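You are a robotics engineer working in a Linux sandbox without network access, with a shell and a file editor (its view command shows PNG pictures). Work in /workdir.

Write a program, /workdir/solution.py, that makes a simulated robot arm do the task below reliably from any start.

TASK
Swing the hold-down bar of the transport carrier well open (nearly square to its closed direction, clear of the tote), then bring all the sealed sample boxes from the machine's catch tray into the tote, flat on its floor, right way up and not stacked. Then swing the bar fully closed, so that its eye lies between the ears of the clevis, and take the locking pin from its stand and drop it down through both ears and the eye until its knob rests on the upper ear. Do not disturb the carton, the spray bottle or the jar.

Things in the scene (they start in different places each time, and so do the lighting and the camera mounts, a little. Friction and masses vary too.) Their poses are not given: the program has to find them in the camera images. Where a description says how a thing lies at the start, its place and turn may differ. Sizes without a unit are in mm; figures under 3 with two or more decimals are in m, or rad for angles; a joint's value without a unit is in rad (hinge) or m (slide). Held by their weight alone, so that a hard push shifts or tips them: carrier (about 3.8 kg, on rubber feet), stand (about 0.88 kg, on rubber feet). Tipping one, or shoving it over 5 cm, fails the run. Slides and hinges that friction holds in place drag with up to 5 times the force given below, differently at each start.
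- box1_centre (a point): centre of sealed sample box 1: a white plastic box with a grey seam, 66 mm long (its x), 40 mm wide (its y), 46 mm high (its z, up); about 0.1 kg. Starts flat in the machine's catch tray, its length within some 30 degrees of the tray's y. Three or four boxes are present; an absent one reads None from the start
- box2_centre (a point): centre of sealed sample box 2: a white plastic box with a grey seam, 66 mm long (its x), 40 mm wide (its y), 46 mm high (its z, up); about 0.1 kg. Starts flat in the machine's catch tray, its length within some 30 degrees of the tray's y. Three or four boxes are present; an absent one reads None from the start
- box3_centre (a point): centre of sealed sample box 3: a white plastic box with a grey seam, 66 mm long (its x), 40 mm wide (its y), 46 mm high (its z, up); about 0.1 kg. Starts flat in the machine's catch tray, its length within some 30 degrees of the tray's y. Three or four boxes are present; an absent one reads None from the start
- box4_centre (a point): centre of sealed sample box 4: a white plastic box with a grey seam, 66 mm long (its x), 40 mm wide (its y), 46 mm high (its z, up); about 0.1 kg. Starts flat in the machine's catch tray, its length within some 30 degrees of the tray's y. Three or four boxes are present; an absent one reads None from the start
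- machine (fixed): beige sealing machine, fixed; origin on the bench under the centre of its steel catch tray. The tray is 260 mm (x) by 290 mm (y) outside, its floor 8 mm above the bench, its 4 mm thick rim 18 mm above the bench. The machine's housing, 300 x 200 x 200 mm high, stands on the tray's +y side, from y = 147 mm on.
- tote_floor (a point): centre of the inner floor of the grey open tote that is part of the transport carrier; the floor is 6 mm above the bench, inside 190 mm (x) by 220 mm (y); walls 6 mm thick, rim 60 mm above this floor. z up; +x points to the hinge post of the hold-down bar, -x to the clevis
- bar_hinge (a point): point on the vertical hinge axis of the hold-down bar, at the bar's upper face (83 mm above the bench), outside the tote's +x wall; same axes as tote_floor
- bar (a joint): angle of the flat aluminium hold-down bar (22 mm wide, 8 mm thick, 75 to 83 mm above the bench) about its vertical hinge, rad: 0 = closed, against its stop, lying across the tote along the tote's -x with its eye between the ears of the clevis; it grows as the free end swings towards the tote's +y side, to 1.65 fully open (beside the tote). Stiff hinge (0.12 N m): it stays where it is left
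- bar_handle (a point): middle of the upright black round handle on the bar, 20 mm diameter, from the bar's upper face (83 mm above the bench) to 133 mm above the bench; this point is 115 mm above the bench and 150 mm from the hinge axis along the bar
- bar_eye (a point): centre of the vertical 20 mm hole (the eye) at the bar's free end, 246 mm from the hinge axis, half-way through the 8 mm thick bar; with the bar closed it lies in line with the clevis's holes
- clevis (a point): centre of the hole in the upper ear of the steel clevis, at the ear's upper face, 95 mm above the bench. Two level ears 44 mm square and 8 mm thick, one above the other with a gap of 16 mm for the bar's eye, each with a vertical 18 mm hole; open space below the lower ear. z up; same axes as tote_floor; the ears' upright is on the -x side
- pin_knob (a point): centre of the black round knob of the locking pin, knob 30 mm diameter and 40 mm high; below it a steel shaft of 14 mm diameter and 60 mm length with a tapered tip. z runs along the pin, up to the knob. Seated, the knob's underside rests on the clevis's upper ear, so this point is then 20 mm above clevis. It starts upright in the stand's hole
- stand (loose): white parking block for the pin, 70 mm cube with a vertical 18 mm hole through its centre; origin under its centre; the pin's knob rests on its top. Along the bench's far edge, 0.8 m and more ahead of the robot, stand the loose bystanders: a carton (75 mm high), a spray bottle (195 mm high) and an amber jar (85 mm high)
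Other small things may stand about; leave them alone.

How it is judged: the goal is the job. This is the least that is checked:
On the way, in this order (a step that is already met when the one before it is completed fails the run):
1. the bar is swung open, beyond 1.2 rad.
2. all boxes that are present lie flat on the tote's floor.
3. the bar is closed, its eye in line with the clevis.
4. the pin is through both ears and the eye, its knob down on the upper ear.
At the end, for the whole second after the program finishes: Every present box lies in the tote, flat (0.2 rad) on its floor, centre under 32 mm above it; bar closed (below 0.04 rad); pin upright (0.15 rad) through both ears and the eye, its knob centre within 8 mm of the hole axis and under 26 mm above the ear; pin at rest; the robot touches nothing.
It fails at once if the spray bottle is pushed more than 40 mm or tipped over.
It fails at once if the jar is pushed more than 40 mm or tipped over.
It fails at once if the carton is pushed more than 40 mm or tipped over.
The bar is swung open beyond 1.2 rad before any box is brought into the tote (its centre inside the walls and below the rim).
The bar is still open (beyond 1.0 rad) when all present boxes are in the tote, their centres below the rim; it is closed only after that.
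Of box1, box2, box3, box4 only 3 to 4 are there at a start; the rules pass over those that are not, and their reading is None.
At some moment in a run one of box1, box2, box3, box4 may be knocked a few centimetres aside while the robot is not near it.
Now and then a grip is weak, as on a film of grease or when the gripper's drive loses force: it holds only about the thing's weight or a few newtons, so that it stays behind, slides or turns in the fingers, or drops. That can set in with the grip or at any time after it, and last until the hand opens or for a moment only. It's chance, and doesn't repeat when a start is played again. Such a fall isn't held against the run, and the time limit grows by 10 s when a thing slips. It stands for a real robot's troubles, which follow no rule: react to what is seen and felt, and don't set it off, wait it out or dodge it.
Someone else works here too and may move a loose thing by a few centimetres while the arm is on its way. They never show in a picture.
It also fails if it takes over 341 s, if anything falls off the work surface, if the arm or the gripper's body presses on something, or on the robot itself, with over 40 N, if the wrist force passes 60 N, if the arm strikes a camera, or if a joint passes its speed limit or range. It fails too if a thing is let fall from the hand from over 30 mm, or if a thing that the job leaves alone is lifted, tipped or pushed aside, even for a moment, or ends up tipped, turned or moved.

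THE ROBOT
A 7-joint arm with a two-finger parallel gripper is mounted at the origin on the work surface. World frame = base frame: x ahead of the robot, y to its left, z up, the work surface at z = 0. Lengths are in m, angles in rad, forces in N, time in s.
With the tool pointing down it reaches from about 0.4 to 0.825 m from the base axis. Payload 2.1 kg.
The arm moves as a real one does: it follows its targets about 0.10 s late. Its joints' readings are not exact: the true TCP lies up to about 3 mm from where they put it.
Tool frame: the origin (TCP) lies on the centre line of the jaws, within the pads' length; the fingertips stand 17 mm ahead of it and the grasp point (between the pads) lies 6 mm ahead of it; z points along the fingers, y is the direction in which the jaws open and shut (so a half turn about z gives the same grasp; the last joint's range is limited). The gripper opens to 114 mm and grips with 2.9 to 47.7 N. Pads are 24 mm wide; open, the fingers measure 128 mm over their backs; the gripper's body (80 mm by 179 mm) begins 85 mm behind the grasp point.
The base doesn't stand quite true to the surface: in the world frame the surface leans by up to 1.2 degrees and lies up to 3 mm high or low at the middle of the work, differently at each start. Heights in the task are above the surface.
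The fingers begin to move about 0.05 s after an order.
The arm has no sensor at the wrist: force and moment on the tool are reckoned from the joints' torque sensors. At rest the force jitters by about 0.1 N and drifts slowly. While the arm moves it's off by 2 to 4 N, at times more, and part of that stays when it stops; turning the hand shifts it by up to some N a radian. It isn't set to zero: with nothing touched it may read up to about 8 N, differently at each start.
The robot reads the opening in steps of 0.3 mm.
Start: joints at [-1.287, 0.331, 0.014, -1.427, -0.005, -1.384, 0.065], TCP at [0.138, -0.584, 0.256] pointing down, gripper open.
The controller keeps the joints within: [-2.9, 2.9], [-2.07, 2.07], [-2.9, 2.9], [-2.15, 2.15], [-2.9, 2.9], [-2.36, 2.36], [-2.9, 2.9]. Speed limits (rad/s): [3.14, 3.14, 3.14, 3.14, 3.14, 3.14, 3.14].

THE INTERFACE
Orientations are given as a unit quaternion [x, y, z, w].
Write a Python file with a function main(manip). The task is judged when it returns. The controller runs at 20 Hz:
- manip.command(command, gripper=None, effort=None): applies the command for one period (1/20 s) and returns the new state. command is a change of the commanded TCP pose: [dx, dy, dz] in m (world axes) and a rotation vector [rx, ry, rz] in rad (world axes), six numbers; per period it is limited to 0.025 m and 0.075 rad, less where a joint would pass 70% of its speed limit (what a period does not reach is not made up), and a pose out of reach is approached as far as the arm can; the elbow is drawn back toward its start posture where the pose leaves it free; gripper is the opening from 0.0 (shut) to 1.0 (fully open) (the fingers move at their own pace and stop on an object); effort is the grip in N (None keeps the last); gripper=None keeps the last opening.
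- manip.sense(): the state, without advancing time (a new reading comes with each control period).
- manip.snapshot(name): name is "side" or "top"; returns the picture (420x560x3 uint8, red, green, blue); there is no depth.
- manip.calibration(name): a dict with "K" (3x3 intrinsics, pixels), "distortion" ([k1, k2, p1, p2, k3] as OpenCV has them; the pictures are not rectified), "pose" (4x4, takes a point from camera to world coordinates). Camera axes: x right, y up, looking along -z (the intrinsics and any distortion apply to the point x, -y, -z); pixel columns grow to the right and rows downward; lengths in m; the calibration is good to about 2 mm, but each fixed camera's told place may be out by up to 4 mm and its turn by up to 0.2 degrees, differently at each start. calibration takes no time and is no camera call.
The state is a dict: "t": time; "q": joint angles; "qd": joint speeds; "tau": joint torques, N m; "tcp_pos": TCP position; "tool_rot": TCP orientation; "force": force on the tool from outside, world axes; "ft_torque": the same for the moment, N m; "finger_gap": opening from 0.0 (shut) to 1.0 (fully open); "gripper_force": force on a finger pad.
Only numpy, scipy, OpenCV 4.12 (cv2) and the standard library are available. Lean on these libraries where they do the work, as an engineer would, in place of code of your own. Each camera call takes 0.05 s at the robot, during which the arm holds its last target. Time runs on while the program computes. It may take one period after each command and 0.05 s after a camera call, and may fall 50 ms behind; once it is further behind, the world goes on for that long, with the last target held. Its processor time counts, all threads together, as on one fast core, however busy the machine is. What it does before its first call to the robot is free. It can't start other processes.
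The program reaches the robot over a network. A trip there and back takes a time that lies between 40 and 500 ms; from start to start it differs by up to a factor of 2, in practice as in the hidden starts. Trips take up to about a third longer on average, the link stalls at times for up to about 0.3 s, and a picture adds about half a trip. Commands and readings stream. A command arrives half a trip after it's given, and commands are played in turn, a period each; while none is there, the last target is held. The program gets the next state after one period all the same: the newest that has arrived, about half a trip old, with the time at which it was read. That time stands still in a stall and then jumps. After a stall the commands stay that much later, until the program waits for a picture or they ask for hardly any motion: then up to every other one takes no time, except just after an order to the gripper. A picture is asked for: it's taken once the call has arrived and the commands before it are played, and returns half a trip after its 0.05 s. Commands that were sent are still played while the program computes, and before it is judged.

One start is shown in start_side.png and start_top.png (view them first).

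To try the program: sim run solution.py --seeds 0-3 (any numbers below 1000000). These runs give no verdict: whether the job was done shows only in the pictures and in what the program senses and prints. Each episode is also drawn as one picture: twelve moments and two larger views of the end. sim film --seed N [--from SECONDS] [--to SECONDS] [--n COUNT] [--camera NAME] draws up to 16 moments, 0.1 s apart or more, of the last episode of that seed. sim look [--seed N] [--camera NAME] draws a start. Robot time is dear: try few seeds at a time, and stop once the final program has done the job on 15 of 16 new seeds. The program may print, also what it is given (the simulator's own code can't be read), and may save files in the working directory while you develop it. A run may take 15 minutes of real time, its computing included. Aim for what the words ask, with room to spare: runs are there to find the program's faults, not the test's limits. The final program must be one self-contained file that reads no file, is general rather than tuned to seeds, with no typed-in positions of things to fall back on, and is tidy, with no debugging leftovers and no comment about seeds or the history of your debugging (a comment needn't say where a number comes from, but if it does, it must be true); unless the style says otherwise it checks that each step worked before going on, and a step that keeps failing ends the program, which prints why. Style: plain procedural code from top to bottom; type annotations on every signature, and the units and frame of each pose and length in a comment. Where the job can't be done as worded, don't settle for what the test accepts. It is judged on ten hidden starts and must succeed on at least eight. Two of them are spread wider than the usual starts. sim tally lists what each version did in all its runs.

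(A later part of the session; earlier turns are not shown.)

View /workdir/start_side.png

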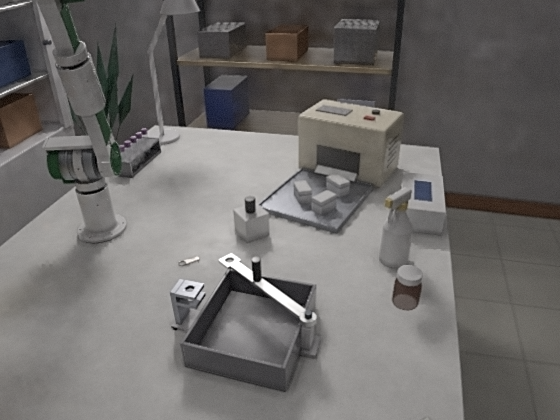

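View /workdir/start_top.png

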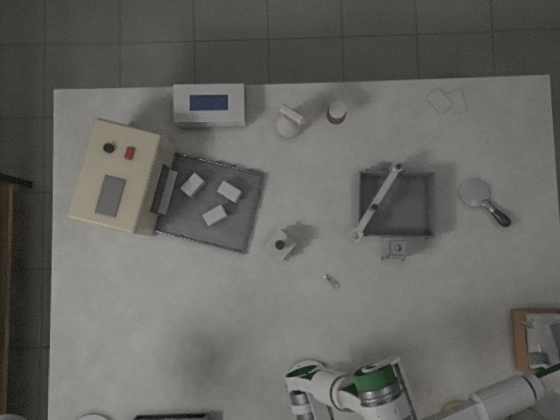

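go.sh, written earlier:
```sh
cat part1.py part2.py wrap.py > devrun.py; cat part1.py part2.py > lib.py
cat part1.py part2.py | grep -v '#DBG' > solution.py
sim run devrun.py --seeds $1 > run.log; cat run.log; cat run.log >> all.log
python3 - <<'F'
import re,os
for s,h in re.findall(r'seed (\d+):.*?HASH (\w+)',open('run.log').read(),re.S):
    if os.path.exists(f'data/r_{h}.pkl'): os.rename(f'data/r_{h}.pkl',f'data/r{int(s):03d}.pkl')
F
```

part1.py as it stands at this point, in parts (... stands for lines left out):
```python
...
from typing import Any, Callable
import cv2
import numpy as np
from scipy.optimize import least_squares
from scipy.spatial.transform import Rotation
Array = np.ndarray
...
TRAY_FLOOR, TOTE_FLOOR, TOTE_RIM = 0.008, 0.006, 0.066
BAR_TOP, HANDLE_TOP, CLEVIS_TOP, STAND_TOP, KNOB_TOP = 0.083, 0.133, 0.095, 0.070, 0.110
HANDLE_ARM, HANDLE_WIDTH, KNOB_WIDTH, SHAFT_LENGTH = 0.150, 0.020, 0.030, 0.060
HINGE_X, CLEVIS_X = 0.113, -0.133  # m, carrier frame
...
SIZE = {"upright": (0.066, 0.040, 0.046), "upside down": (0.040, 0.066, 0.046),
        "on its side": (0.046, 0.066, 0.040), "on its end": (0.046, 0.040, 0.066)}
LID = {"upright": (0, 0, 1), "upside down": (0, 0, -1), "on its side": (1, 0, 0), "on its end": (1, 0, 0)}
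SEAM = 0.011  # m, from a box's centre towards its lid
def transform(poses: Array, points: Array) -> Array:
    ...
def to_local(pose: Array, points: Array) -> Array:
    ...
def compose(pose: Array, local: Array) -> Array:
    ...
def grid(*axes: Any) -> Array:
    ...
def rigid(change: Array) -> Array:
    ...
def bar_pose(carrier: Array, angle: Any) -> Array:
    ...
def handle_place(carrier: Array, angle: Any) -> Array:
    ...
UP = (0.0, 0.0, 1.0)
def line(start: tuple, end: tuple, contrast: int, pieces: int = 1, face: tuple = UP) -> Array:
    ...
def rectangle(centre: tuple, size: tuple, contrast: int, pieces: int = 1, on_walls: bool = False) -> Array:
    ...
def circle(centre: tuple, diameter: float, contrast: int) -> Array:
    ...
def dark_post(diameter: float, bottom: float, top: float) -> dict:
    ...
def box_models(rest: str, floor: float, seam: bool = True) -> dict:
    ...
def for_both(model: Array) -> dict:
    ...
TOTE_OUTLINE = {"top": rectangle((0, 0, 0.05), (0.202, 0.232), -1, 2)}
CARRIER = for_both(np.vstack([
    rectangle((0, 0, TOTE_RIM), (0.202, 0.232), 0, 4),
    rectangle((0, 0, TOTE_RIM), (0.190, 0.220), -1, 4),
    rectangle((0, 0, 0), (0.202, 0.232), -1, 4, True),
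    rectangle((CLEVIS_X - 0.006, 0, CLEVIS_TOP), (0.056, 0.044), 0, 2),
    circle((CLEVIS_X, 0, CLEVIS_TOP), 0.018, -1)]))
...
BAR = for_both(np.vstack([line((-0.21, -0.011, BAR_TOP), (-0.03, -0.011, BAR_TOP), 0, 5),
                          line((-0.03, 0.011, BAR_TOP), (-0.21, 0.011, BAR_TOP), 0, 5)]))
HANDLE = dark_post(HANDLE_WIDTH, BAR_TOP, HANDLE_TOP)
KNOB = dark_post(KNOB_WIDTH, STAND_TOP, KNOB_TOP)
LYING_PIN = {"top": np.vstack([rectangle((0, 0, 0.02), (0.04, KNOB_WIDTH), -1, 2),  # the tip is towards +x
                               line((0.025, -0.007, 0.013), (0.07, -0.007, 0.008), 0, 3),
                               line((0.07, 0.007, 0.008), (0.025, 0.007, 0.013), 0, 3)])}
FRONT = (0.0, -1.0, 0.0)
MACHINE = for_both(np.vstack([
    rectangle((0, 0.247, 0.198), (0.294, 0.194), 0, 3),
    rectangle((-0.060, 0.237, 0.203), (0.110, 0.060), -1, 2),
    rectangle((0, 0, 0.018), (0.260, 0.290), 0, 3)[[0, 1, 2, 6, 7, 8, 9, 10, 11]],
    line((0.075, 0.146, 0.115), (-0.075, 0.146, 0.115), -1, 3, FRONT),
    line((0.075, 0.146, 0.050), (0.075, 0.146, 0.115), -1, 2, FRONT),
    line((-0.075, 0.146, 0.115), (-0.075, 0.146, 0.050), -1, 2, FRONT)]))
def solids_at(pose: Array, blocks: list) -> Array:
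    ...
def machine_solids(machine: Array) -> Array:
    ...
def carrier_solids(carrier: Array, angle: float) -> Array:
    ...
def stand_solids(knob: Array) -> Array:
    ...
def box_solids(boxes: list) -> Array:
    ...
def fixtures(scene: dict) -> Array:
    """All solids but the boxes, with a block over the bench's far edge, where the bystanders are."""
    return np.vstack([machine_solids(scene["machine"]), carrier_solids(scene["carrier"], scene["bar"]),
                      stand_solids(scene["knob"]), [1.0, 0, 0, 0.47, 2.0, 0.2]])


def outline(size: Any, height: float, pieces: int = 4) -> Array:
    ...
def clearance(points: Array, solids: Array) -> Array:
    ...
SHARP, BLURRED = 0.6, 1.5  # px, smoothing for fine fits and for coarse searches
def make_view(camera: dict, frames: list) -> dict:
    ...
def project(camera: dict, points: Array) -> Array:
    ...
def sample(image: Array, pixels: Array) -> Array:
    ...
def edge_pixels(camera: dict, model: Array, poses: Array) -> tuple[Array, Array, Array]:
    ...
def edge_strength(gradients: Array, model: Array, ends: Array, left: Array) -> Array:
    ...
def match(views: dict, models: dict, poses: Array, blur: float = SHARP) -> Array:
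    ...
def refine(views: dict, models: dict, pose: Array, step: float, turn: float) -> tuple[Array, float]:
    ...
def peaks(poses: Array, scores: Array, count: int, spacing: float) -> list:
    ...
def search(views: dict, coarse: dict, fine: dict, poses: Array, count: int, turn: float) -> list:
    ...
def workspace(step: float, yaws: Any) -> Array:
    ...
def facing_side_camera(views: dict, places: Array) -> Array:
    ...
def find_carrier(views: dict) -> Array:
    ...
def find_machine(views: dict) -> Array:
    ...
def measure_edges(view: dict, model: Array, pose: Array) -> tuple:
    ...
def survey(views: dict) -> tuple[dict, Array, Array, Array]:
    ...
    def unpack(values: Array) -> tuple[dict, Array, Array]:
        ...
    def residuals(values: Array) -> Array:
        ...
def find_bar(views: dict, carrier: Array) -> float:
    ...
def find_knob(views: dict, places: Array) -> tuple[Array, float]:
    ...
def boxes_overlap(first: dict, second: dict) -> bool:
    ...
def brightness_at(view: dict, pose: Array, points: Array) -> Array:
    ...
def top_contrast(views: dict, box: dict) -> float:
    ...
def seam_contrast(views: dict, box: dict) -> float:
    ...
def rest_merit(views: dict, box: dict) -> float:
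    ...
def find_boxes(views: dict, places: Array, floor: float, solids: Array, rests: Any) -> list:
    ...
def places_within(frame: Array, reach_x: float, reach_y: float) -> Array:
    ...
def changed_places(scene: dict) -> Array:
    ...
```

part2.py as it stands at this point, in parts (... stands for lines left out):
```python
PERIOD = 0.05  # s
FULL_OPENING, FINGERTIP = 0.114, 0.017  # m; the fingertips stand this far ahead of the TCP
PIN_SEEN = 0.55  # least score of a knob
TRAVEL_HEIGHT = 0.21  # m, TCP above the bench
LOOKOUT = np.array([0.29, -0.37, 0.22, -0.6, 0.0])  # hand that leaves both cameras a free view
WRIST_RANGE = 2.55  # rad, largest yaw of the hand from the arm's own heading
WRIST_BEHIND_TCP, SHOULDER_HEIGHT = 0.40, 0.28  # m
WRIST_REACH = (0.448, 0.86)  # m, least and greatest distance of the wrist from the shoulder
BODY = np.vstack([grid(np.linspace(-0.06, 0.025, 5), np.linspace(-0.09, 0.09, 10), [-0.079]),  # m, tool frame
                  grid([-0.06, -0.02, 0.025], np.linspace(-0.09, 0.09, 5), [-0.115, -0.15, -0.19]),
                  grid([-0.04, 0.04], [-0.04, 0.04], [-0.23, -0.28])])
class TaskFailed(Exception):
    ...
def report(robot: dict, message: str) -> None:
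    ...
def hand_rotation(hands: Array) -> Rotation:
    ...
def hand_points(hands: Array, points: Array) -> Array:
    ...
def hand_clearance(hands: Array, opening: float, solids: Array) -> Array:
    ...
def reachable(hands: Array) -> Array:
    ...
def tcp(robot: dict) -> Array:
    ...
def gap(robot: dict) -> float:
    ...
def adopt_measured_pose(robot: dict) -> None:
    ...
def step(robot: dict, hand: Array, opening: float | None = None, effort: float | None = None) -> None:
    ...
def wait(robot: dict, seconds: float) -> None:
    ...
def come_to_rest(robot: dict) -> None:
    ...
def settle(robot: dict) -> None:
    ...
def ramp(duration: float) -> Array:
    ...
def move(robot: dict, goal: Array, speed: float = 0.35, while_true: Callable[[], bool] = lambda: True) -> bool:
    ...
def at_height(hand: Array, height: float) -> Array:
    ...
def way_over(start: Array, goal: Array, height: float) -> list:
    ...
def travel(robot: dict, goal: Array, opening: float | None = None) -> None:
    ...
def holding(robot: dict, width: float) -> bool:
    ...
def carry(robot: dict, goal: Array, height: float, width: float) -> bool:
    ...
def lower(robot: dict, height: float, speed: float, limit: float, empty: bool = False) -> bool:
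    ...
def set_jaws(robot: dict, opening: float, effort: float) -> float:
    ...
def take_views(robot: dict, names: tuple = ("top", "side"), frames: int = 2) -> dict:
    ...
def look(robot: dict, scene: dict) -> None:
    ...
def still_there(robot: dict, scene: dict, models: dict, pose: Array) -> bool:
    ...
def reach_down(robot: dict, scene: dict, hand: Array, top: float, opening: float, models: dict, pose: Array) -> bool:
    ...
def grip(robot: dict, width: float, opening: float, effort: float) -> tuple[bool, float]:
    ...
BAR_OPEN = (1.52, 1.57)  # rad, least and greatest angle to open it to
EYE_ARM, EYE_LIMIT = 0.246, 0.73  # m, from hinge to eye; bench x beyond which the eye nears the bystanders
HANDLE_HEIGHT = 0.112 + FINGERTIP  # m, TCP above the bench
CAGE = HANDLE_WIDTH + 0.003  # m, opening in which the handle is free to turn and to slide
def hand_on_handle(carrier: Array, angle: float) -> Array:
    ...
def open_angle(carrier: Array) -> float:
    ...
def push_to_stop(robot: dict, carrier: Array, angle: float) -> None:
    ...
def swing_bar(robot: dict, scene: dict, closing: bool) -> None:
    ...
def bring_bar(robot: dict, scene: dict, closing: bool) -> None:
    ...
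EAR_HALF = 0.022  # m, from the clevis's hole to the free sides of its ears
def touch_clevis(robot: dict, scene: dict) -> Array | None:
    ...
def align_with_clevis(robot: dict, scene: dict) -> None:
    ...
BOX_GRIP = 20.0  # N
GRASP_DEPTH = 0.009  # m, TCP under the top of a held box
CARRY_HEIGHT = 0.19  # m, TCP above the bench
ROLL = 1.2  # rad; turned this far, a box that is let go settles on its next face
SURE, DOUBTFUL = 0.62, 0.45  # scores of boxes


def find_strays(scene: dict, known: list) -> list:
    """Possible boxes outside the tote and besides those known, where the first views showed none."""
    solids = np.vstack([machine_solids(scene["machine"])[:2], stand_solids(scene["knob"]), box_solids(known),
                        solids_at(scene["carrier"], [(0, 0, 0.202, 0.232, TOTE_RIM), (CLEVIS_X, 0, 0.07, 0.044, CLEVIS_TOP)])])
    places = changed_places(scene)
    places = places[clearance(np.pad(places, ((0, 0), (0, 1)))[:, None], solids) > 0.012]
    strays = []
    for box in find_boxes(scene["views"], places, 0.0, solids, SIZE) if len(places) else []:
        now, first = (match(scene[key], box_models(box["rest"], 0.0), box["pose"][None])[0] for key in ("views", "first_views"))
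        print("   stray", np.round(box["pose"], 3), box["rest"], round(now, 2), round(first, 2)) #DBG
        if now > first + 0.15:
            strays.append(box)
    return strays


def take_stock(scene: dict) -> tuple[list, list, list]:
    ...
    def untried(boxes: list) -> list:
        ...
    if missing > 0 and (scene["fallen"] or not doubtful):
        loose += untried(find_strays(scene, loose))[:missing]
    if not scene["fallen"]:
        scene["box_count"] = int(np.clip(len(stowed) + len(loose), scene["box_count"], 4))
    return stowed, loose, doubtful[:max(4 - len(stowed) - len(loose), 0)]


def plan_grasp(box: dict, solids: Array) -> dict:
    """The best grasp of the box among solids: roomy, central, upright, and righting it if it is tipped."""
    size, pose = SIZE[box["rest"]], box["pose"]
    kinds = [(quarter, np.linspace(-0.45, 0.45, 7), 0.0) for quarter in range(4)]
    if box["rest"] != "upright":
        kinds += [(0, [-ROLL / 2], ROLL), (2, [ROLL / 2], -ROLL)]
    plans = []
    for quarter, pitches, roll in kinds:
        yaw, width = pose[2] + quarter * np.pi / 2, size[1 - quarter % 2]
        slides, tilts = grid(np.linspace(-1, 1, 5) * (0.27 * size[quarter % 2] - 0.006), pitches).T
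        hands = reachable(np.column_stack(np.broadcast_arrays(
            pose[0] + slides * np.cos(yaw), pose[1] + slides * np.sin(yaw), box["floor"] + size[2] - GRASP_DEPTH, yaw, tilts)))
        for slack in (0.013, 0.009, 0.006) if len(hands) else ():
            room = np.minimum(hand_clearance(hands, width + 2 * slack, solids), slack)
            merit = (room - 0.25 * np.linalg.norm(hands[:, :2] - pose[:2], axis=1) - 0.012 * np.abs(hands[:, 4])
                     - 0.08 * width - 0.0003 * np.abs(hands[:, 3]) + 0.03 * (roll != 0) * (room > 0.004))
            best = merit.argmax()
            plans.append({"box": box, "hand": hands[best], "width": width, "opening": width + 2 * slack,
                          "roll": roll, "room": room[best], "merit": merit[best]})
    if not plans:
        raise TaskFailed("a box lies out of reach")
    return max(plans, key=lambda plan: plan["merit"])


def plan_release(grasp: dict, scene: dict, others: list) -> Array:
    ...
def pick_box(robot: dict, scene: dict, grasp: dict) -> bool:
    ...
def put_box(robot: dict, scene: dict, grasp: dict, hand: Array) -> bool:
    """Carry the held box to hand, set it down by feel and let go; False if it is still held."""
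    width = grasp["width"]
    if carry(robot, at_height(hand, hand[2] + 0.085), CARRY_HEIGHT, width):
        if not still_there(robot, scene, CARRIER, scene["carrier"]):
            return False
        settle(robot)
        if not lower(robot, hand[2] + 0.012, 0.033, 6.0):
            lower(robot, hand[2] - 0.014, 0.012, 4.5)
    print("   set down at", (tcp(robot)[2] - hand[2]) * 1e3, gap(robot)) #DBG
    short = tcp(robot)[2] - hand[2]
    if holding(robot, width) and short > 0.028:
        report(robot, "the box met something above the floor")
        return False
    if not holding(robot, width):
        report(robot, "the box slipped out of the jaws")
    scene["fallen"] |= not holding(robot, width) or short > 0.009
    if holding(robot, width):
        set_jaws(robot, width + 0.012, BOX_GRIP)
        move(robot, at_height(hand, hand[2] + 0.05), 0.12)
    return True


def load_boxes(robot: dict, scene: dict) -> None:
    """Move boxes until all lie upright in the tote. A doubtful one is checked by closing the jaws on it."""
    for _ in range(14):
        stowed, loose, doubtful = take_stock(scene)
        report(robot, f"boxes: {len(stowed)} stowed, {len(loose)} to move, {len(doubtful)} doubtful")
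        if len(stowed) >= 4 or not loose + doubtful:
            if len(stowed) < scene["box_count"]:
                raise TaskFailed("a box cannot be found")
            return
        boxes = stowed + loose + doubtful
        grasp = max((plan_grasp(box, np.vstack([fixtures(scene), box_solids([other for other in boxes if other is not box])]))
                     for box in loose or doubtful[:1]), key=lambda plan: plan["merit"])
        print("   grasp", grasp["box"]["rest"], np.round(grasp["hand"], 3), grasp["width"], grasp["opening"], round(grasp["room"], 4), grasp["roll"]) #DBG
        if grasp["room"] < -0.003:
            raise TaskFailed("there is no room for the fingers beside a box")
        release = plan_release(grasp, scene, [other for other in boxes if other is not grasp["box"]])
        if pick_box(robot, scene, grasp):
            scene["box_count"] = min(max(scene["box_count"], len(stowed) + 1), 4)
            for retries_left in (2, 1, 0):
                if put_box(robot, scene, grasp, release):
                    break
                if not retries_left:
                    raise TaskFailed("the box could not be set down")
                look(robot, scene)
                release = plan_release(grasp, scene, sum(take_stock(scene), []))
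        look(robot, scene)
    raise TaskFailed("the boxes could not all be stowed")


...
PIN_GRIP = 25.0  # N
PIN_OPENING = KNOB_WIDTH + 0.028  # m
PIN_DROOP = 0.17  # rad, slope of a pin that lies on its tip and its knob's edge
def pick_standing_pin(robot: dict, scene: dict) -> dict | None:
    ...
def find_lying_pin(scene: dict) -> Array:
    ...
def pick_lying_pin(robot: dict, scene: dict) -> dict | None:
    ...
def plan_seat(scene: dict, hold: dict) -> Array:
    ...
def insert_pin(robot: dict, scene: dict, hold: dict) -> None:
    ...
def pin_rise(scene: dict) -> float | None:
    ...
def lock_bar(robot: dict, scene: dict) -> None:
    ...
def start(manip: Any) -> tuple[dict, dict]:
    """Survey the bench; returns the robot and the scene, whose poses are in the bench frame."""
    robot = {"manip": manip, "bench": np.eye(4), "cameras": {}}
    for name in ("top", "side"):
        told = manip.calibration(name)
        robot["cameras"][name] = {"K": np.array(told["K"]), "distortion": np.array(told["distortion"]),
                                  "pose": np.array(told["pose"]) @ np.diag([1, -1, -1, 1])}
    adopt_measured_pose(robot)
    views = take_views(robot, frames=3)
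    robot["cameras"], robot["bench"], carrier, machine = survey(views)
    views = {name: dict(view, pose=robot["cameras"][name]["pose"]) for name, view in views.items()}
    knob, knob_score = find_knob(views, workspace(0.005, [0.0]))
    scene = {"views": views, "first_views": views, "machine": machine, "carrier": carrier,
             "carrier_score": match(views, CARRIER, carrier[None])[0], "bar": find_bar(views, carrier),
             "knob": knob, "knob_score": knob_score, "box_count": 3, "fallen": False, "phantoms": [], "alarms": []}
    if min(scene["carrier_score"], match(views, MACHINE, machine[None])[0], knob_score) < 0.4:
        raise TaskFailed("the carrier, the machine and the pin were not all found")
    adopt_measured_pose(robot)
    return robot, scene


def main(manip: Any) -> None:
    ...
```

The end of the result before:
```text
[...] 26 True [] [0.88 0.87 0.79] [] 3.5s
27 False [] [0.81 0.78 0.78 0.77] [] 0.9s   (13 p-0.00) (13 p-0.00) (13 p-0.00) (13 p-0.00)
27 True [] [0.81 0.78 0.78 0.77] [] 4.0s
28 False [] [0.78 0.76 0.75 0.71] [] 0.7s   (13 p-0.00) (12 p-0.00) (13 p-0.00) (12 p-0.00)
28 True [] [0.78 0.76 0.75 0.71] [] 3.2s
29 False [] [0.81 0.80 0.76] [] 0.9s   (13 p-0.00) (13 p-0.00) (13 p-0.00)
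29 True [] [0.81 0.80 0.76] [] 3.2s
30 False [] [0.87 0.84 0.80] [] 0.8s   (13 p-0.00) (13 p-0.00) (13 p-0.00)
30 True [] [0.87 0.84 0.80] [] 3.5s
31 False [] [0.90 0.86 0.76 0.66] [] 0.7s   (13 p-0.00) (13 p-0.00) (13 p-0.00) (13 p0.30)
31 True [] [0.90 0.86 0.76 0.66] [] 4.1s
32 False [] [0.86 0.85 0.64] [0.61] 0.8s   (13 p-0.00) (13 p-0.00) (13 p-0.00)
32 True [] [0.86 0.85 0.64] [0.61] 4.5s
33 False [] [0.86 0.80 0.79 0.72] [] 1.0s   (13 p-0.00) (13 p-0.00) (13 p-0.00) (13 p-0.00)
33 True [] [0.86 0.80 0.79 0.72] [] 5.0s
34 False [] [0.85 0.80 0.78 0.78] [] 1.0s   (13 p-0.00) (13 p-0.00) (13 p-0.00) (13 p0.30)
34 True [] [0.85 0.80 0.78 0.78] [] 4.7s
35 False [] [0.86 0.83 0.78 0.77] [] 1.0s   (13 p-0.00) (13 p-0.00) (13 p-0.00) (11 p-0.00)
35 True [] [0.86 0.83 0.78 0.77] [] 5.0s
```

```bash
cd /workdir; python3 - <<'E'
s=open('part1.py').read()
s=s.replace("[1.0, 0, 0, 0.47, 2.0, 0.2]","[1.0, 0, 0, 0.43, 2.0, 0.2]")
open('part1.py','w').write(s)
s=open('part2.py').read()
def rep(a,b):
    global s
    assert s.count(a)==1,a
    s=s.replace(a,b)
def cut(a,b,new):
    global s
    i=s.index(a); j=s.index(b,i) if b else len(s)
    s=s[:i]+new+s[j:]
cut('def find_strays','def plan_grasp','''def near_any(box: dict, places: list) -> bool:
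    """Whether the box lies at one of the places (x, y in m, bench frame)."""
    return any(np.linalg.norm(box["pose"][:2] - place) < 0.01 for place in places)


def clear_of(places: Array, solids: Array) -> Array:
    """Those of places (x, y in m, bench frame) where solids leave room for the centre of a box."""
    return places[clearance(np.pad(places, ((0, 0), (0, 1)))[:, None], solids) > 0.012]


def boxes_in(scene: dict, places: Array, floor: float, walls: Array) -> list:
    """Possible boxes at places (x, y in m, bench frame) on a floor (m).

    After a fall, those that are not known to be upright are examined for how they rest.
    """
    boxes = find_boxes(scene["views"], places, floor, walls, ["upright"])
    if scene["fallen"]:
        boxes = [box for box in boxes if box["score"] > DOUBTFUL and near_any(box, scene["upright"])]
        solids = np.vstack([walls, box_solids(boxes)])
        boxes += find_boxes(scene["views"], clear_of(places, solids), floor, solids, SIZE)
    print("   found", [(round(float(b["score"]), 2), b["rest"][-4:]) for b in boxes]) #DBG
    return [box for box in boxes if not near_any(box, scene["phantoms"])]


def find_strays(scene: dict, known: list) -> list:
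    """Boxes outside the tote and besides those known, where the first views showed none; best first."""
    solids = np.vstack([machine_solids(scene["machine"])[:2], stand_solids(scene["knob"]), box_solids(known),
                        solids_at(scene["carrier"], [(0, 0, 0.202, 0.232, TOTE_RIM), (CLEVIS_X, 0, 0.07, 0.044, CLEVIS_TOP)])])
    strays = []
    for box in find_boxes(scene["views"], clear_of(changed_places(scene), solids), 0.0, solids, SIZE):
        now, first = (match(scene[key], box_models(box["rest"], 0.0), box["pose"][None])[0] for key in ("views", "first_views"))
        print("   stray", np.round(box["pose"], 3), box["rest"], round(now, 2), round(first, 2)) #DBG
        if now > first + 0.15 and not near_any(box, scene["phantoms"]):
            strays.append((now - first, box))
    return [box for _, box in sorted(strays, key=lambda stray: -stray[0])]


def take_stock(scene: dict) -> tuple[list, list, list]:
    """From the newest views: the boxes stowed in the tote, those still to move, and doubtful ones."""
    carrier, machine = scene["carrier"], scene["machine"]
    tray = boxes_in(scene, places_within(machine, 0.11, 0.125), TRAY_FLOOR, machine_solids(machine))
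    tote = boxes_in(scene, places_within(carrier, 0.078, 0.093), TOTE_FLOOR, carrier_solids(carrier, np.pi / 2))
    stowed = [box for box in tote if box["score"] > SURE and box["rest"] == "upright"]
    loose = [box for box in tote if box["rest"] != "upright"] + tray
    loose = sorted((box for box in loose if box["score"] > SURE), key=lambda box: -box["score"])
    doubtful = [box for box in tray if DOUBTFUL < box["score"] <= SURE]
    if not scene["fallen"]:
        scene["box_count"] = int(np.clip(len(stowed) + len(loose), scene["box_count"], 4))
    missing = scene["box_count"] - len(stowed) - len(loose)
    if missing > 0 and (scene["fallen"] or not doubtful):
        loose += find_strays(scene, loose)[:missing]
    if missing <= 0 and all(box["rest"] == "upright" for box in loose):
        scene.update(fallen=False, upright=[box["pose"][:2] for box in stowed + loose + doubtful])
    return stowed, loose, doubtful[:max(4 - len(stowed) - len(loose), 0)]


''')
cut('''    print("   set down at"''','def load_boxes','''    print("   set down at", (tcp(robot)[2] - hand[2]) * 1e3, gap(robot)) #DBG
    short = tcp(robot)[2] - hand[2]
    if not holding(robot, width):
        report(robot, "the box slipped out of the jaws")
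        scene["fallen"] = True
        return True
    if short > 0.028:
        report(robot, "the box met something above the floor")
        return False
    if short > 0.009 or grasp["box"]["rest"] != "upright":
        scene["fallen"] = True
    else:
        scene["upright"].append(hand[:2])
    set_jaws(robot, width + 0.012, BOX_GRIP)
    move(robot, at_height(hand, hand[2] + 0.05), 0.12)
    return True


''')
rep('''            scene["box_count"] = min(max(scene["box_count"], len(stowed) + 1), 4)
''','''            scene["box_count"] = min(max(scene["box_count"], len(stowed) + 1), 4)
            scene["upright"] = [place for place in scene["upright"] if not near_any(grasp["box"], [place])]
''')
rep('''                release = plan_release(grasp, scene, sum(take_stock(scene), []))''','''                release = plan_release(grasp, scene, sum(take_stock(scene), []))''')
rep('''"phantoms": [],''','''"upright": [], "phantoms": [],''')
open('part2.py','w').write(s)
E
cat > inject.py <<'E'

import os
PLAN=eval(open('plan.txt').read())
_carry=carry; _n=[0]
def carry(robot,goal,height,width):
    k=_n[0]; _n[0]+=1
    if k not in PLAN: return _carry(robot,goal,height,width)
    global step
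    _step=step; p0=robot['hand'][:2].copy(); done=[]
    def st(robot,hand,opening=None,effort=None):
        f=np.linalg.norm(hand[:2]-p0)/np.linalg.norm(goal[:2]-p0)
        if not done and f>PLAN[k]: done.append(0); opening=width+.004; print('INJECT drop',k,np.round(hand,3))
        elif done:
            done.append(0)
            if len(done)==5: opening=0.
        _step(robot,hand,opening,effort)
    step=st
    try: return _carry(robot,goal,height,width)
    finally: step=_step
E
sed 's/cat part1.py part2.py wrap.py/cat part1.py part2.py inject.py wrap.py/' go.sh > goi.sh
echo '{0:0.45,2:0.05,4:0.93}' > plan.txt; bash goi.sh 13-14 | grep -v still
```

```text
seed 13: ran (203.23 s, 11.57 s of it while the program computed)
  peaks (forces smoothed over 0.04 s; joint_speed as a share of its limit): {'wrist_N': 17.07, 'joint_speed': 0.51}; upsets: ['carrier was moved 32 mm at 3.3 s', 'box2 knocked at 46.8 s']
  printed:
    HASH e35ce751
    [  4.7 s] what the hand came for is no longer where it was seen
    [  7.6 s] the carrier has moved
    [  7.6 s] the bar stands at 0.55 rad
    [ 21.2 s] the bar stands at 1.56 rad
       touch 0.05140140919499736 2.9943116556387395 [1.19619899e-03 5.95540122e-03 5.67359004e-05]
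       touch 0.07408694733133699 2.9600445181131363 [ 0.00488959 -0.00103447  0.0009903 ]
    [ 32.5 s] felt the clevis [ 2.  -2.2] mm from where it was seen
       found [(0.77, 'ight'), (0.77, 'ight'), (0.74, 'ight')]
       found [(0.24, 'ight'), (0.23, 'ight'), (0.23, 'ight'), (0.21, 'ight'), (0.21, 'ight')]
    [ 32.5 s] boxes: 0 stowed, 3 to move, 0 doubtful
       grasp upright [ 0.427  0.257  0.045 -0.182 -0.   ] 0.04 0.066 0.013 0.0
       release [-0.042 -0.052] [ 0.477 -0.287  0.043 -0.151 -0.   ] 0.01999999999999991
       grip 0.04020221948212084 19.994468092918396 [0.9 0.7 0.7]
    INJECT drop 0 [ 0.525  0.025  0.19  -0.168  0.   ]
       set down at 150.35460986856987 0.03359756913862955
    [ 43.9 s] the box slipped out of the jaws
       found [(0.77, 'ight'), (0.77, 'ight'), (0.35, 'side'), (0.31, 'ight'), (0.31, 'ight'), (0.3, 'ight'), (0.28, 'ight'), (0.28, 'ight'), (0.26, 'side'), (0.25, 'side')]
       found [(0.3, ' end'), (0.26, ' end'), (0.25, 'ight'), (0.23, ' end'), (0.22, 'ight'), (0.21, 'ight')]
       stray [0.608 0.012 1.139] on its side 0.52 0.02
       stray [ 0.636 -0.034  1.651] on its end 0.37 0.02
       stray [ 0.466 -0.103  0.18 ] on its end 0.36 0.13
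       stray [ 0.512 -0.104  1.149] on its end 0.31 0.16
       stray [ 0.38  -0.258  2.98 ] upright 0.3 0.11
       stray [ 0.558 -0.113  0.05 ] on its end 0.32 0.21
       stray [ 0.622 -0.095 -0.04 ] upright 0.3 0.18
       stray [ 0.387 -0.177  0.01 ] upright 0.3 0.11
       stray [0.356 0.251 2.69 ] upside down 0.29 0.33
       stray [ 0.604 -0.395  1.571] on its end 0.29 0.04
       stray [ 0.414 -0.12   1.169] upright 0.26 0.16
       stray [ 0.652 -0.215  0.464] on its end 0.28 0.27
    [ 46.8 s] boxes: 0 stowed, 3 to move, 0 doubtful
       grasp on its side [ 0.608  0.012  0.031  1.139 -0.6  ] 0.066 0.078 0.006 1.2
       release [-0.04 -0.06] [ 0.424  0.278  0.041 -0.496  0.6  ] 0.03399999999999999
       grip 0.06633366214549938 19.947683215141296 [-0.3 -0.3 -0.3]
       set down at 0.9475822783817645 0.0660465034349128
       found [(0.75, 'ight'), (0.85, 'ight'), (0.8, 'ight'), (0.5, 'ight'), (0.48, ' end'), (0.36, 'ight'), (0.33, ' end'), (0.33, 'side'), (0.32, 'side'), (0.29, 'ight')]
       found [(0.3, ' end'), (0.28, ' end'), (0.25, 'ight'), (0.24, ' end'), (0.23, ' end'), (0.22, ' end'), (0.22, ' end'), (0.2, 'down')]
    [ 78.2 s] boxes: 0 stowed, 3 to move, 1 doubtful
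       grasp upright [ 0.432  0.274  0.045  1.077 -0.   ] 0.04 0.066 0.013 0.0
       release [0.042 0.052] [ 0.576 -0.196  0.043  1.42  -0.   ] 0.01899999999999995
       grip 0.04020221948212084 19.983205497264862 [-0.   0.   0.3]
    INJECT drop 2 [0.452 0.252 0.19  1.099 0.   ]
       set down at 150.34528329233126 0.030438823322177205
    [ 90.0 s] the box slipped out of the jaws
       found [(0.85, 'ight'), (0.72, 'ight'), (0.7, 'ight'), (0.42, 'ight'), (0.35, ' end'), (0.31, 'ight'), (0.3, 'ight'), (0.29, 'ight')]
       found [(0.29, ' end'), (0.28, ' end'), (0.26, 'ight'), (0.25, 'ight'), (0.22, ' end'), (0.22, ' end'), (0.2, 'down')]
    [ 93.7 s] boxes: 0 stowed, 3 to move, 0 doubtful
       grasp upright [ 0.382  0.279  0.045 -0.705 -0.   ] 0.04 0.066 0.013 0.0
       release [-0.042 -0.052] [ 0.477 -0.287  0.043 -0.151 -0.   ] 0.01999999999999991
       grip 0.04048937819270741 19.71985548734665 [-0.2 -0.2 -0.2]
       found [(0.85, 'ight'), (0.72, 'ight')]
       found [(0.25, 'ight'), (0.25, 'ight'), (0.23, 'ight'), (0.22, 'ight'), (0.2, 'ight')]
       stray [ 0.466 -0.102  0.16 ] on its end 0.36 0.11
       stray [0.566 0.225 0.985] upright 0.33 0.18
       stray [ 0.389 -0.159  1.511] upside down 0.33 0.13
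       stray [ 0.38  -0.258  2.98 ] upright 0.31 0.11
       stray [ 0.512 -0.103  1.189] on its end 0.32 0.18
       stray [ 0.4   -0.119  4.471] on its side 0.29 0.14
       stray [0.356 0.251 5.821] upside down 0.3 0.32
       stray [ 0.652 -0.216  0.464] on its end 0.3 0.26
       stray [0.53  0.158 1.047] upright 0.29 0.31
       stray [ 0.595 -0.099  5.65 ] upright 0.27 0.18
       stray [0.489 0.178 5.931] on its side 0.29 0.26
       stray [ 0.605 -0.395  1.571] on its end 0.29 0.04
       stray [0.592 0.27  3.142] on its end 0.27 0.23
       release [-0.042 -0.052] [ 0.477 -0.287  0.043 -0.151 -0.   ] 0.01999999999999991
    INJECT drop 4 [ 0.469 -0.292  0.19  -0.171  0.   ]
       set down at 146.65019938493938 0.030438823322177205
    [113.8 s] the box slipped out of the jaws
       found [(0.85, 'ight'), (0.72, 'ight'), (0.42, 'ight'), (0.35, ' end'), (0.32, 'side'), (0.3, 'ight'), (0.3, 'down'), (0.3, 'ight'), (0.29, 'ight'), (0.29, 'side'), (0.29, 'ight')]
       found [(0.97, 'ight'), (0.36, 'ight'), (0.29, ' end'), (0.28, ' end'), (0.28, 'side')]
    [116.3 s] boxes: 1 stowed, 2 to move, 0 doubtful
       grasp upright [ 0.581  0.314  0.045  1.269 -0.   ] 0.04 0.066 0.013 0.0
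       release [-0.042 -0.052] [ 0.477 -0.287  0.043  1.42  -0.   ] 0.018999999999999937
       grip 0.04020221948212084 19.998857975006104 [-1.3 -0.8 -0.4]
       set down at 0.3206163030056511 0.04020221948212084
       found [(0.82, 'ight'), (0.33, 'ight'), (0.29, 'ight'), (0.27, 'ight')]
       found [(0.97, 'ight'), (0.9, 'ight'), (0.37, 'ight')]
    [142.0 s] boxes: 2 stowed, 1 to move, 0 doubtful
       grasp upright [ 0.535  0.263  0.045 -0.06  -0.   ] 0.04 0.066 0.013 0.0
       release [-0.042  0.052] [ 0.493 -0.183  0.043 -0.151 -0.   ] 0.01999999999999989
       grip 0.041063695613880576 19.397375826792995 [-0.4 -0.1 -0.2]
       set down at 0.23616353963377967 0.041063695613880576
       found [(0.32, 'ight'), (0.32, 'ight'), (0.31, 'ight'), (0.28, 'ight')]
       found [(0.97, 'ight'), (0.94, 'ight'), (0.9, 'ight')]
    [164.0 s] boxes: 3 stowed, 0 to move, 0 doubtful
       stop at -0.07200000000000008 [1.1 1.  1.1 1.1 1.1 1.1 1.1 1.1 1.1 1.1 1.2 1.1 1.2 1.2 1.6 2.5 3.2 3.7]
    [181.0 s] the bar stands at -0.01 rad
       grip 0.029577347190417474 24.9997740983963 [-0.4 -0.4 -0.3]
       lateral [-0.2  0.1 -0.2]
       seated [0.78 0.74 0.6  0.57 0.55 0.52 0.48 0.47 0.44 0.42 0.4  0.38 0.33] 0.25441933423280716
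    [201.8 s] done
seed 14: stopped at 341.01 s: out of time (341.01 s, 36.14 s of it while the program computed)
  peaks (forces smoothed over 0.04 s; joint_speed as a share of its limit): {'wrist_N': 10.43, 'joint_speed': 0.48}; upsets: ['box4 knocked at 46.1 s']
  printed:
    HASH a8849c3c
    [ 15.9 s] the bar stands at 1.54 rad
       touch 0.05312436145851683 2.955162227153778 [-0.00099434  0.0061117  -0.00068879]
       touch 0.07178967764664437 2.9974763095378876 [ 0.00651227  0.00027796 -0.00027568]
    [ 25.2 s] felt the clevis [ 2.4 -1.3] mm from where it was seen
       found [(0.87, 'ight'), (0.86, 'ight'), (0.84, 'ight'), (0.77, 'ight')]
       found [(0.29, 'ight'), (0.27, 'ight'), (0.26, 'ight'), (0.25, 'ight')]
    [ 25.2 s] boxes: 0 stowed, 4 to move, 0 doubtful
       grasp upright [ 0.569  0.258  0.045 -0.302 -0.   ] 0.04 0.066 0.013 0.0
       release [-0.042  0.052] [ 0.452 -0.267  0.043  0.069 -0.   ] 0.02000000000000005
       grip 0.04020221948212084 19.99494105577469 [-0.5 -0.2 -0.3]
    INJECT drop 0 [ 0.582  0.008  0.19  -0.143  0.   ]
       set down at 149.80370561979169 0.03158745816452352
    [ 37.0 s] the box slipped out of the jaws
       found [(0.87, 'ight'), (0.86, 'ight'), (0.79, 'ight'), (0.43, ' end'), (0.4, ' end'), (0.4, ' end'), (0.36, ' end'), (0.35, 'side'), (0.35, 'ight'), (0.34, ' end'), (0.33, 'ight'), (0.33, 'ight'), (0.32, 'side')]
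       found [(0.32, ' end'), (0.26, 'ight'), (0.26, ' end'), (0.25, 'side'), (0.25, 'ight'), (0.24, 'ight'), (0.23, ' end')]
       stray [ 0.635 -0.068  3.523] on its side 0.46 0.02
       stray [ 0.334 -0.38  -0.15 ] upright 0.28 0.18
       stray [ 0.363 -0.425  3.877] upright 0.29 0.16
       stray [ 0.509 -0.182  3.263] on its end 0.36 0.31
       stray [ 0.626 -0.153  0.222] on its end 0.33 0.01
       stray [ 0.34  -0.275  4.612] upright 0.32 0.28
       stray [0.554 0.313 2.508] upright 0.31 0.26
       stray [ 0.555 -0.154  0.05 ] upright 0.3 0.21
       stray [ 0.588 -0.075  1.913] on its end 0.3 0.02
       stray [ 0.621 -0.117  0.08 ] on its end 0.29 0.02
    [ 40.0 s] boxes: 0 stowed, 4 to move, 0 doubtful
       grasp upright [ 0.577  0.347  0.045 -0.554 -0.   ] 0.04 0.066 0.013 0.0
       release [-0.042  0.052] [ 0.452 -0.267  0.043  0.069 -0.   ] 0.01999999999999997
    [ 47.4 s] what the hand came for is no longer where it was seen
       found [(0.89, 'ight'), (0.85, 'ight'), (0.82, 'ight'), (0.4, ' end'), (0.4, 'down'), (0.36, 'side'), (0.34, 'side'), (0.34, 'ight')]
       found [(0.32, ' end'), (0.27, 'ight'), (0.26, 'ight'), (0.26, ' end'), (0.26, 'ight'), (0.24, ' end'), (0.23, 'ight')]
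       stray [ 0.635 -0.068  3.533] on its side 0.47 0.02
       stray [ 0.335 -0.38  -0.13 ] upright 0.29 0.19
       stray [0.61  0.391 1.561] upright 0.3 0.28
       stray [0.494 0.334 3.223] on its end 0.38 0.36
       stray [ 0.505 -0.18   3.263] on its end 0.37 0.32
       stray [ 0.364 -0.424  0.725] upright 0.28 0.16
       stray [ 0.626 -0.153  0.202] on its end 0.33 0.01
       stray [0.555 0.411 1.449] upside down 0.33 0.22
       stray [ 0.34  -0.276  1.451] upright 0.31 0.27
       stray [ 0.556 -0.153  0.06 ] upright 0.3 0.2
    [ 52.4 s] boxes: 0 stowed, 4 to move, 0 doubtful
       grasp upright [ 0.478  0.292  0.045 -1.481 -0.   ] 0.066 0.092 0.013 0.0
       release [-0.042  0.044] [ 0.452 -0.275  0.043  0.069 -0.   ] 0.01950000000000001
       grip 0.06891809054077859 19.090273574331604 [-0.3 -0.2 -0.1]
       set down at 0.7565861632899893 0.06891809054077859
       found [(0.88, 'ight'), (0.82, 'ight'), (0.44, 'ight'), (0.43, ' end'), (0.36, ' end'), (0.33, 'side')]
       found [(0.92, 'ight'), (0.33, 'ight'), (0.32, ' end'), (0.29, ' end'), (0.25, 'ight'), (0.25, 'side'), (0.24, 'ight'), (0.24, 'ight')]
       stray [ 0.635 -0.069  3.493] on its side 0.47 0.02
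       stray [0.61  0.396 0.15 ] on its side 0.38 0.34
       stray [ 0.334 -0.38  -0.13 ] upright 0.29 0.19
       stray [ 0.365 -0.425  2.456] on its side 0.32 0.19
       stray [0.502 0.321 0.352] upright 0.35 0.24
       stray [ 0.509 -0.182  3.263] on its end 0.36 0.31
       stray [ 0.381 -0.277  1.581] on its end 0.35 0.3
       stray [ 0.626 -0.153  0.222] on its end 0.33 0.01
       stray [0.613 0.348 1.561] on its end 0.31 0.22
       stray [ 0.34  -0.275  4.622] upright 0.32 0.28
       stray [ 0.556 -0.152  0.11 ] upright 0.3 0.19
    [ 77.4 s] boxes: 1 stowed, 3 to move, 0 doubtful
       grasp upright [0.553 0.373 0.045 2.578 0.15 ] 0.04 0.066 0.013 0.0
       release [-0.042 -0.052] [ 0.459 -0.377  0.043  1.64   0.15 ] 0.01900000000000007
       grip 0.04020221948212084 19.948733747005463 [-0.6 -0.4 -0.3]
    INJECT drop 2 [ 0.577  0.326  0.19   2.521 -0.   ]
       set down at 147.82433472188094 0.03158745816452352
    [ 93.1 s] the box slipped out of the jaws
       found [(0.86, 'ight'), (0.85, 'side'), (0.44, ' end'), (0.38, ' end'), (0.35, ' end'), (0.35, 'ight'), (0.34, 'ight')]
       found [(0.92, 'ight'), (0.34, ' end'), (0.33, ' end'), (0.28, ' end'), (0.25, 'ight'), (0.25, 'side'), (0.25, 'ight'), (0.24, 'side')]
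       stray [ 0.635 -0.068  3.533] on its side 0.46 0.02
       stray [0.632 0.203 0.15 ] upright 0.41 0.22
       stray [ 0.334 -0.382 -0.18 ] upright 0.28 0.18
       stray [ 0.364 -0.425  0.725] upright 0.28 0.16
       stray [ 0.509 -0.181  3.263] on its end 0.36 0.31
       stray [0.532 0.388 1.279] on its end 0.35 0.34
       stray [0.597 0.39  0.815] on its end 0.34 0.33
       stray [ 0.616 -0.116  5.116] on its end 0.34 0.02
       stray [ 0.626 -0.153  0.202] on its end 0.33 0.01
       stray [ 0.34  -0.275  4.622] upright 0.32 0.28
       stray [ 0.555 -0.153  0.05 ] upright 0.3 0.21
       stray [0.504 0.332 0.947] upright 0.28 0.29
    [ 97.5 s] boxes: 1 stowed, 3 to move, 0 doubtful
       grasp on its side [ 0.62   0.248  0.039 -0.675  0.6  ] 0.066 0.084 0.0047 -1.2
       release [-0.   -0.04] [ 0.538  0.276  0.041 -0.685 -0.6  ] 0.04435341858142995
       grip 0.06633366214549938 19.923993945121765 [0.2 0.2 0.4]
       set down at -0.7393870918611101 0.06633366214549938
       found [(0.85, 'ight'), (0.81, 'ight'), (0.45, ' end'), (0.4, ' end'), (0.38, 'ight'), (0.36, ' end'), (0.35, ' end'), (0.34, 'ight')]
       found [(0.92, 'ight'), (0.33, 'ight'), (0.32, ' end'), (0.29, ' end'), (0.27, 'ight'), (0.26, 'ight'), (0.24, 'side')]
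       stray [ 0.635 -0.068  3.533] on its side 0.46 0.02
       stray [ 0.334 -0.38   3.012] upright 0.28 0.19
       stray [ 0.364 -0.425  0.715] upright 0.29 0.16
       stray [0.537 0.198 1.633] on its end 0.32 0.23
       stray [ 0.509 -0.182  3.263] on its end 0.36 0.31
       stray [0.532 0.388 1.279] on its end 0.34 0.34
       stray [0.598 0.39  0.765] on its end 0.33 0.33
       stray [ 0.626 -0.153  0.222] on its end 0.33 0.01
       stray [ 0.34  -0.275  4.612] upright 0.32 0.28
       stray [ 0.556 -0.152  0.11 ] upright 0.31 0.2
       stray [0.524 0.345 4.401] on its end 0.31 0.28
    [128.9 s] boxes: 1 stowed, 3 to move, 0 doubtful
       grasp upright [ 0.533  0.278  0.045  0.875 -0.   ] 0.04 0.066 0.013 0.0
       release [-0.042 -0.052] [ 0.459 -0.371  0.043  1.64  -0.   ] 0.01899999999999999
       grip 0.04020221948212084 19.95352864265442 [ 0.5 -0.1  0.3]
    INJECT drop 4 [ 0.49  -0.33   0.19   1.583  0.   ]
       set down at 150.7734230186179 0.03158745816452352
    [144.2 s] the box slipped out of the jaws
       found [(0.86, 'ight'), (0.44, ' end'), (0.38, 'down'), (0.38, ' end'), (0.34, ' end'), (0.34, 'ight')]
       found [(0.92, 'ight'), (0.98, 'side'), (0.5, 'ight'), (0.36, ' end'), (0.35, ' end'), (0.29, ' end')]
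       stray [ 0.635 -0.069  3.493] on its side 0.47 0.02
       stray [ 0.334 -0.381 -0.14 ] upright 0.29 0.18
       stray [0.61  0.391 3.232] on its end 0.36 0.34
       stray [ 0.364 -0.425  5.608] on its side 0.33 0.19
       stray [0.531 0.39  1.359] on its end 0.36 0.33
       stray [ 0.506 -0.18   3.263] on its end 0.36 0.32
       stray [ 0.381 -0.277  1.591] on its end 0.36 0.3
       stray [ 0.626 -0.153  0.202] on its end 0.32 0.01
       stray [ 0.34  -0.275  4.612] upright 0.31 0.28
       stray [ 0.556 -0.152  0.11 ] upright 0.3 0.2
       stray [0.506 0.335 1.017] upright 0.29 0.31
    [148.0 s] boxes: 1 stowed, 3 to move, 0 doubtful
       grasp on its side [ 0.529 -0.344  0.037  0.484 -0.   ] 0.046 0.072 0.013 0.0
       release [ 0.   -0.06] [ 0.532  0.262  0.039  0.101 -0.   ] 0.04399999999999998
       grip 0.046232552404438965 19.967040717601776 [-0.3  0.  -0.2]
       set down at -0.9882675586826082 0.046232552404438965
       found [(0.86, 'ight'), (0.86, 'side'), (0.44, ' end'), (0.4, 'ight'), (0.38, ' end'), (0.36, ' end'), (0.35, 'ight'), (0.35, ' end'), (0.34, 'ight')]
       found [(0.92, 'ight'), (0.32, ' end'), (0.31, 'ight'), (0.3, ' end'), (0.24, 'ight'), (0.24, 'ight'), (0.24, 'side')]
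       stray [ 0.635 -0.068  3.533] on its side 0.46 0.02
       stray [0.61  0.391 3.232] on its end 0.36 0.34
       stray [ 0.32  -0.379 -0.11 ] upright 0.29 0.17
       stray [ 0.326 -0.292  1.741] upside down 0.37 0.36
       stray [0.535 0.185 1.663] upside down 0.32 0.19
       stray [ 0.509 -0.182  3.263] on its end 0.36 0.31
       stray [ 0.363 -0.426  3.847] upright 0.27 0.17
       stray [0.529 0.39  1.249] on its end 0.36 0.33
       stray [ 0.626 -0.153  0.222] on its end 0.33 0.01
       stray [0.526 0.339 1.089] on its end 0.32 0.31
       stray [ 0.556 -0.151  0.12 ] upright 0.31 0.19
    [172.0 s] boxes: 1 stowed, 3 to move, 0 doubtful
       grasp on its side [ 0.534  0.261  0.039 -1.469 -0.6  ] 0.066 0.092 0.013 1.2
       release [-0.   -0.04] [0.531 0.272 0.041 1.672 0.6  ] 0.043142419179834385
       grip 0.06633366214549938 19.981842041015625 [-0.2  0.5  0.1]
       set down at 0.5016692143884407 0.06633366214549938
       found [(0.85, 'ight'), (0.83, 'ight'), (0.45, ' end'), (0.39, ' end'), (0.38, 'ight'), (0.36, ' end'), (0.35, ' end'), (0.33, 'ight')]
       found [(0.92, 'ight'), (0.33, 'ight'), (0.32, ' end'), (0.3, ' end'), (0.27, 'ight'), (0.25, 'ight'), (0.23, 'ight'), (0.23, 'side')]
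       stray [ 0.635 -0.068  3.533] on its side 0.46 0.02
       stray [ 0.334 -0.38  -0.19 ] upright 0.28 0.18
       stray [0.526 0.198 1.633] on its side 0.38 0.19
       stray [ 0.366 -0.424  0.725] upright 0.28 0.15
       stray [ 0.509 -0.181  3.263] on its end 0.36 0.31
       stray [0.612 0.366 3.787] on its end 0.3 0.35
       stray [0.532 0.388 1.319] on its end 0.34 0.33
       stray [0.495 0.301 0.192] on its end 0.33 0.26
       stray [ 0.626 -0.153  0.222] on its end 0.33 0.01
       stray [0.596 0.406 0.26 ] upright 0.29 0.28
       stray [ 0.34  -0.276  4.612] upright 0.31 0.28
       stray [ 0.555 -0.153  0.05 ] upright 0.31 0.21
       stray [0.511 0.235 0.072] upright 0.3 0.15
    [203.7 s] boxes: 1 stowed, 3 to move, 0 doubtful
       grasp upright [ 0.532  0.278  0.045  0.082 -0.   ] 0.04 0.066 0.013 0.0
       release [0.042 0.052] [ 0.535 -0.261  0.043  0.069 -0.   ] 0.020000000000000056
       grip 0.04020221948212084 19.98614251613617 [0.3 0.2 0.4]
       set down at 1.038192822001918 0.04020221948212084
       found [(0.85, 'ight'), (0.38, ' end'), (0.36, 'ight'), (0.36, ' end'), (0.34, 'ight'), (0.34, ' end'), (0.34, 'ight')]
       found [(0.98, 'ight'), (0.92, 'ight'), (0.39, 'ight'), (0.33, ' end'), (0.31, ' end'), (0.31, ' end'), (0.29, 'side'), (0.28, 'ight'), (0.26, ' end'), (0.25, 'side')]
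       stray [ 0.635 -0.068  3.533] on its side 0.46 0.02
       stray [ 0.334 -0.38  -0.14 ] upright 0.3 0.19
       stray [0.61  0.391 3.222] on its end 0.35 0.34
       stray [ 0.365 -0.425  5.578] on its side 0.32 0.19
       stray [0.536 0.4   4.894] on its side 0.35 0.38
       stray [ 0.511 -0.178  4.834] on its end 0.34 0.32
       stray [ 0.38  -0.277  1.591] on its end 0.34 0.3
       stray [ 0.626 -0.153  0.202] on its end 0.33 0.01
       stray [ 0.34  -0.275  4.612] upright 0.31 0.28
       stray [ 0.556 -0.152  0.09 ] upright 0.3 0.2
       stray [0.506 0.335 1.017] upright 0.29 0.31
    [228.3 s] boxes: 2 stowed, 2 to move, 0 doubtful
       grasp upright [ 0.475  0.381  0.045  2.094 -0.   ] 0.04 0.066 0.013 0.0
       release [-0.042 -0.052] [ 0.459 -0.371  0.043  1.64  -0.   ] 0.01899999999999999
       grip 0.04020221948212084 19.973031878471375 [0.7 0.6 0.7]
       set down at 1.4018701980597557 0.04020221948212084
       found [(0.36, 'ight'), (0.36, 'ight'), (0.35, 'ight'), (0.35, ' end'), (0.34, ' end')]
       found [(0.98, 'ight'), (0.9, 'ight'), (0.88, 'ight'), (0.37, 'ight'), (0.37, 'side'), (0.33, ' end'), (0.32, 'ight'), (0.29, ' end'), (0.29, 'side'), (0.29, ' end')]
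       stray [ 0.635 -0.069  3.493] on its side 0.47 0.02
       stray [ 0.334 -0.381 -0.16 ] upright 0.29 0.18
       stray [0.61  0.391 3.222] on its end 0.36 0.34
       stray [ 0.385 -0.385  0.1  ] on its end 0.36 0.35
       stray [ 0.511 -0.178  4.834] on its end 0.35 0.32
       stray [0.426 0.419 0.172] upright 0.34 0.24
       stray [ 0.38  -0.277  1.591] on its end 0.34 0.3
       stray [ 0.34  -0.275  4.612] upright 0.31 0.28
       stray [ 0.627 -0.153  0.192] on its end 0.32 0.01
       stray [ 0.555 -0.153  0.05 ] upright 0.3 0.21
       stray [0.541 0.402 5.891] on its side 0.28 0.24
    [256.3 s] boxes: 3 stowed, 1 to move, 0 doubtful
       grasp on its side [ 0.641 -0.067  0.031  0.352 -0.15 ] 0.066 0.092 0.0122 0.0
       release [-0.   -0.06] [ 0.532  0.269  0.039  1.672 -0.15 ] 0.05799999999999996
       grip 0.0674822969878457 19.541846083884593 [ 0.6 -0.1  0.5]
       set down at 12.32508980377977 0.06633366214549938
       found [(0.88, 'side'), (0.41, 'ight'), (0.37, ' end'), (0.36, 'ight'), (0.36, ' end'), (0.34, 'ight'), (0.32, ' end')]
       found [(0.98, 'ight'), (0.9, 'ight'), (0.88, 'ight'), (0.38, 'ight'), (0.36, 'side'), (0.33, 'ight'), (0.32, 'ight'), (0.29, ' end'), (0.26, 'ight')]
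    [283.2 s] boxes: 3 stowed, 1 to move, 0 doubtful
       grasp on its side [ 0.53   0.275  0.039 -1.459 -0.6  ] 0.066 0.092 0.013 1.2
       release [ 0.   -0.06] [ 0.531  0.272  0.041 -1.47   0.6  ] 0.029866376577115248
       grip 0.06633366214549938 19.972067177295685 [0.1 0.  0.2]
       set down at 0.764896180788184 0.06633366214549938
       found [(0.84, 'ight'), (0.43, ' end'), (0.35, 'ight'), (0.35, 'ight'), (0.34, 'side'), (0.34, ' end'), (0.33, 'ight'), (0.33, ' end'), (0.33, ' end')]
       found [(0.98, 'ight'), (0.9, 'ight'), (0.88, 'ight'), (0.39, 'ight'), (0.36, 'side'), (0.31, 'ight'), (0.29, ' end'), (0.25, 'ight'), (0.24, 'ight')]
    [311.7 s] boxes: 3 stowed, 1 to move, 0 doubtful
       grasp upright [ 0.532  0.266  0.045  0.102 -0.   ] 0.04 0.066 0.013 0.0
       release [ 0.042 -0.052] [ 0.543 -0.365  0.043  0.069 -0.   ] 0.01999999999999994
       grip 0.04020221948212084 19.930500984191895 [-0.4 -0.2 -0.2]
       set down at 0.7674323848105152 0.04020221948212084
       found [(0.42, 'ight'), (0.36, 'ight'), (0.36, 'ight'), (0.36, 'ight')]
       found [(0.97, 'ight'), (0.95, 'ight'), (0.9, 'ight'), (0.89, 'ight')]
    [336.8 s] boxes: 4 stowed, 0 to move, 0 doubtful
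seed 13 drawn, picture: /workdir/pics/film_54_13.png
seed 14 drawn, picture: /workdir/pics/film_54_14.png
2 run
```

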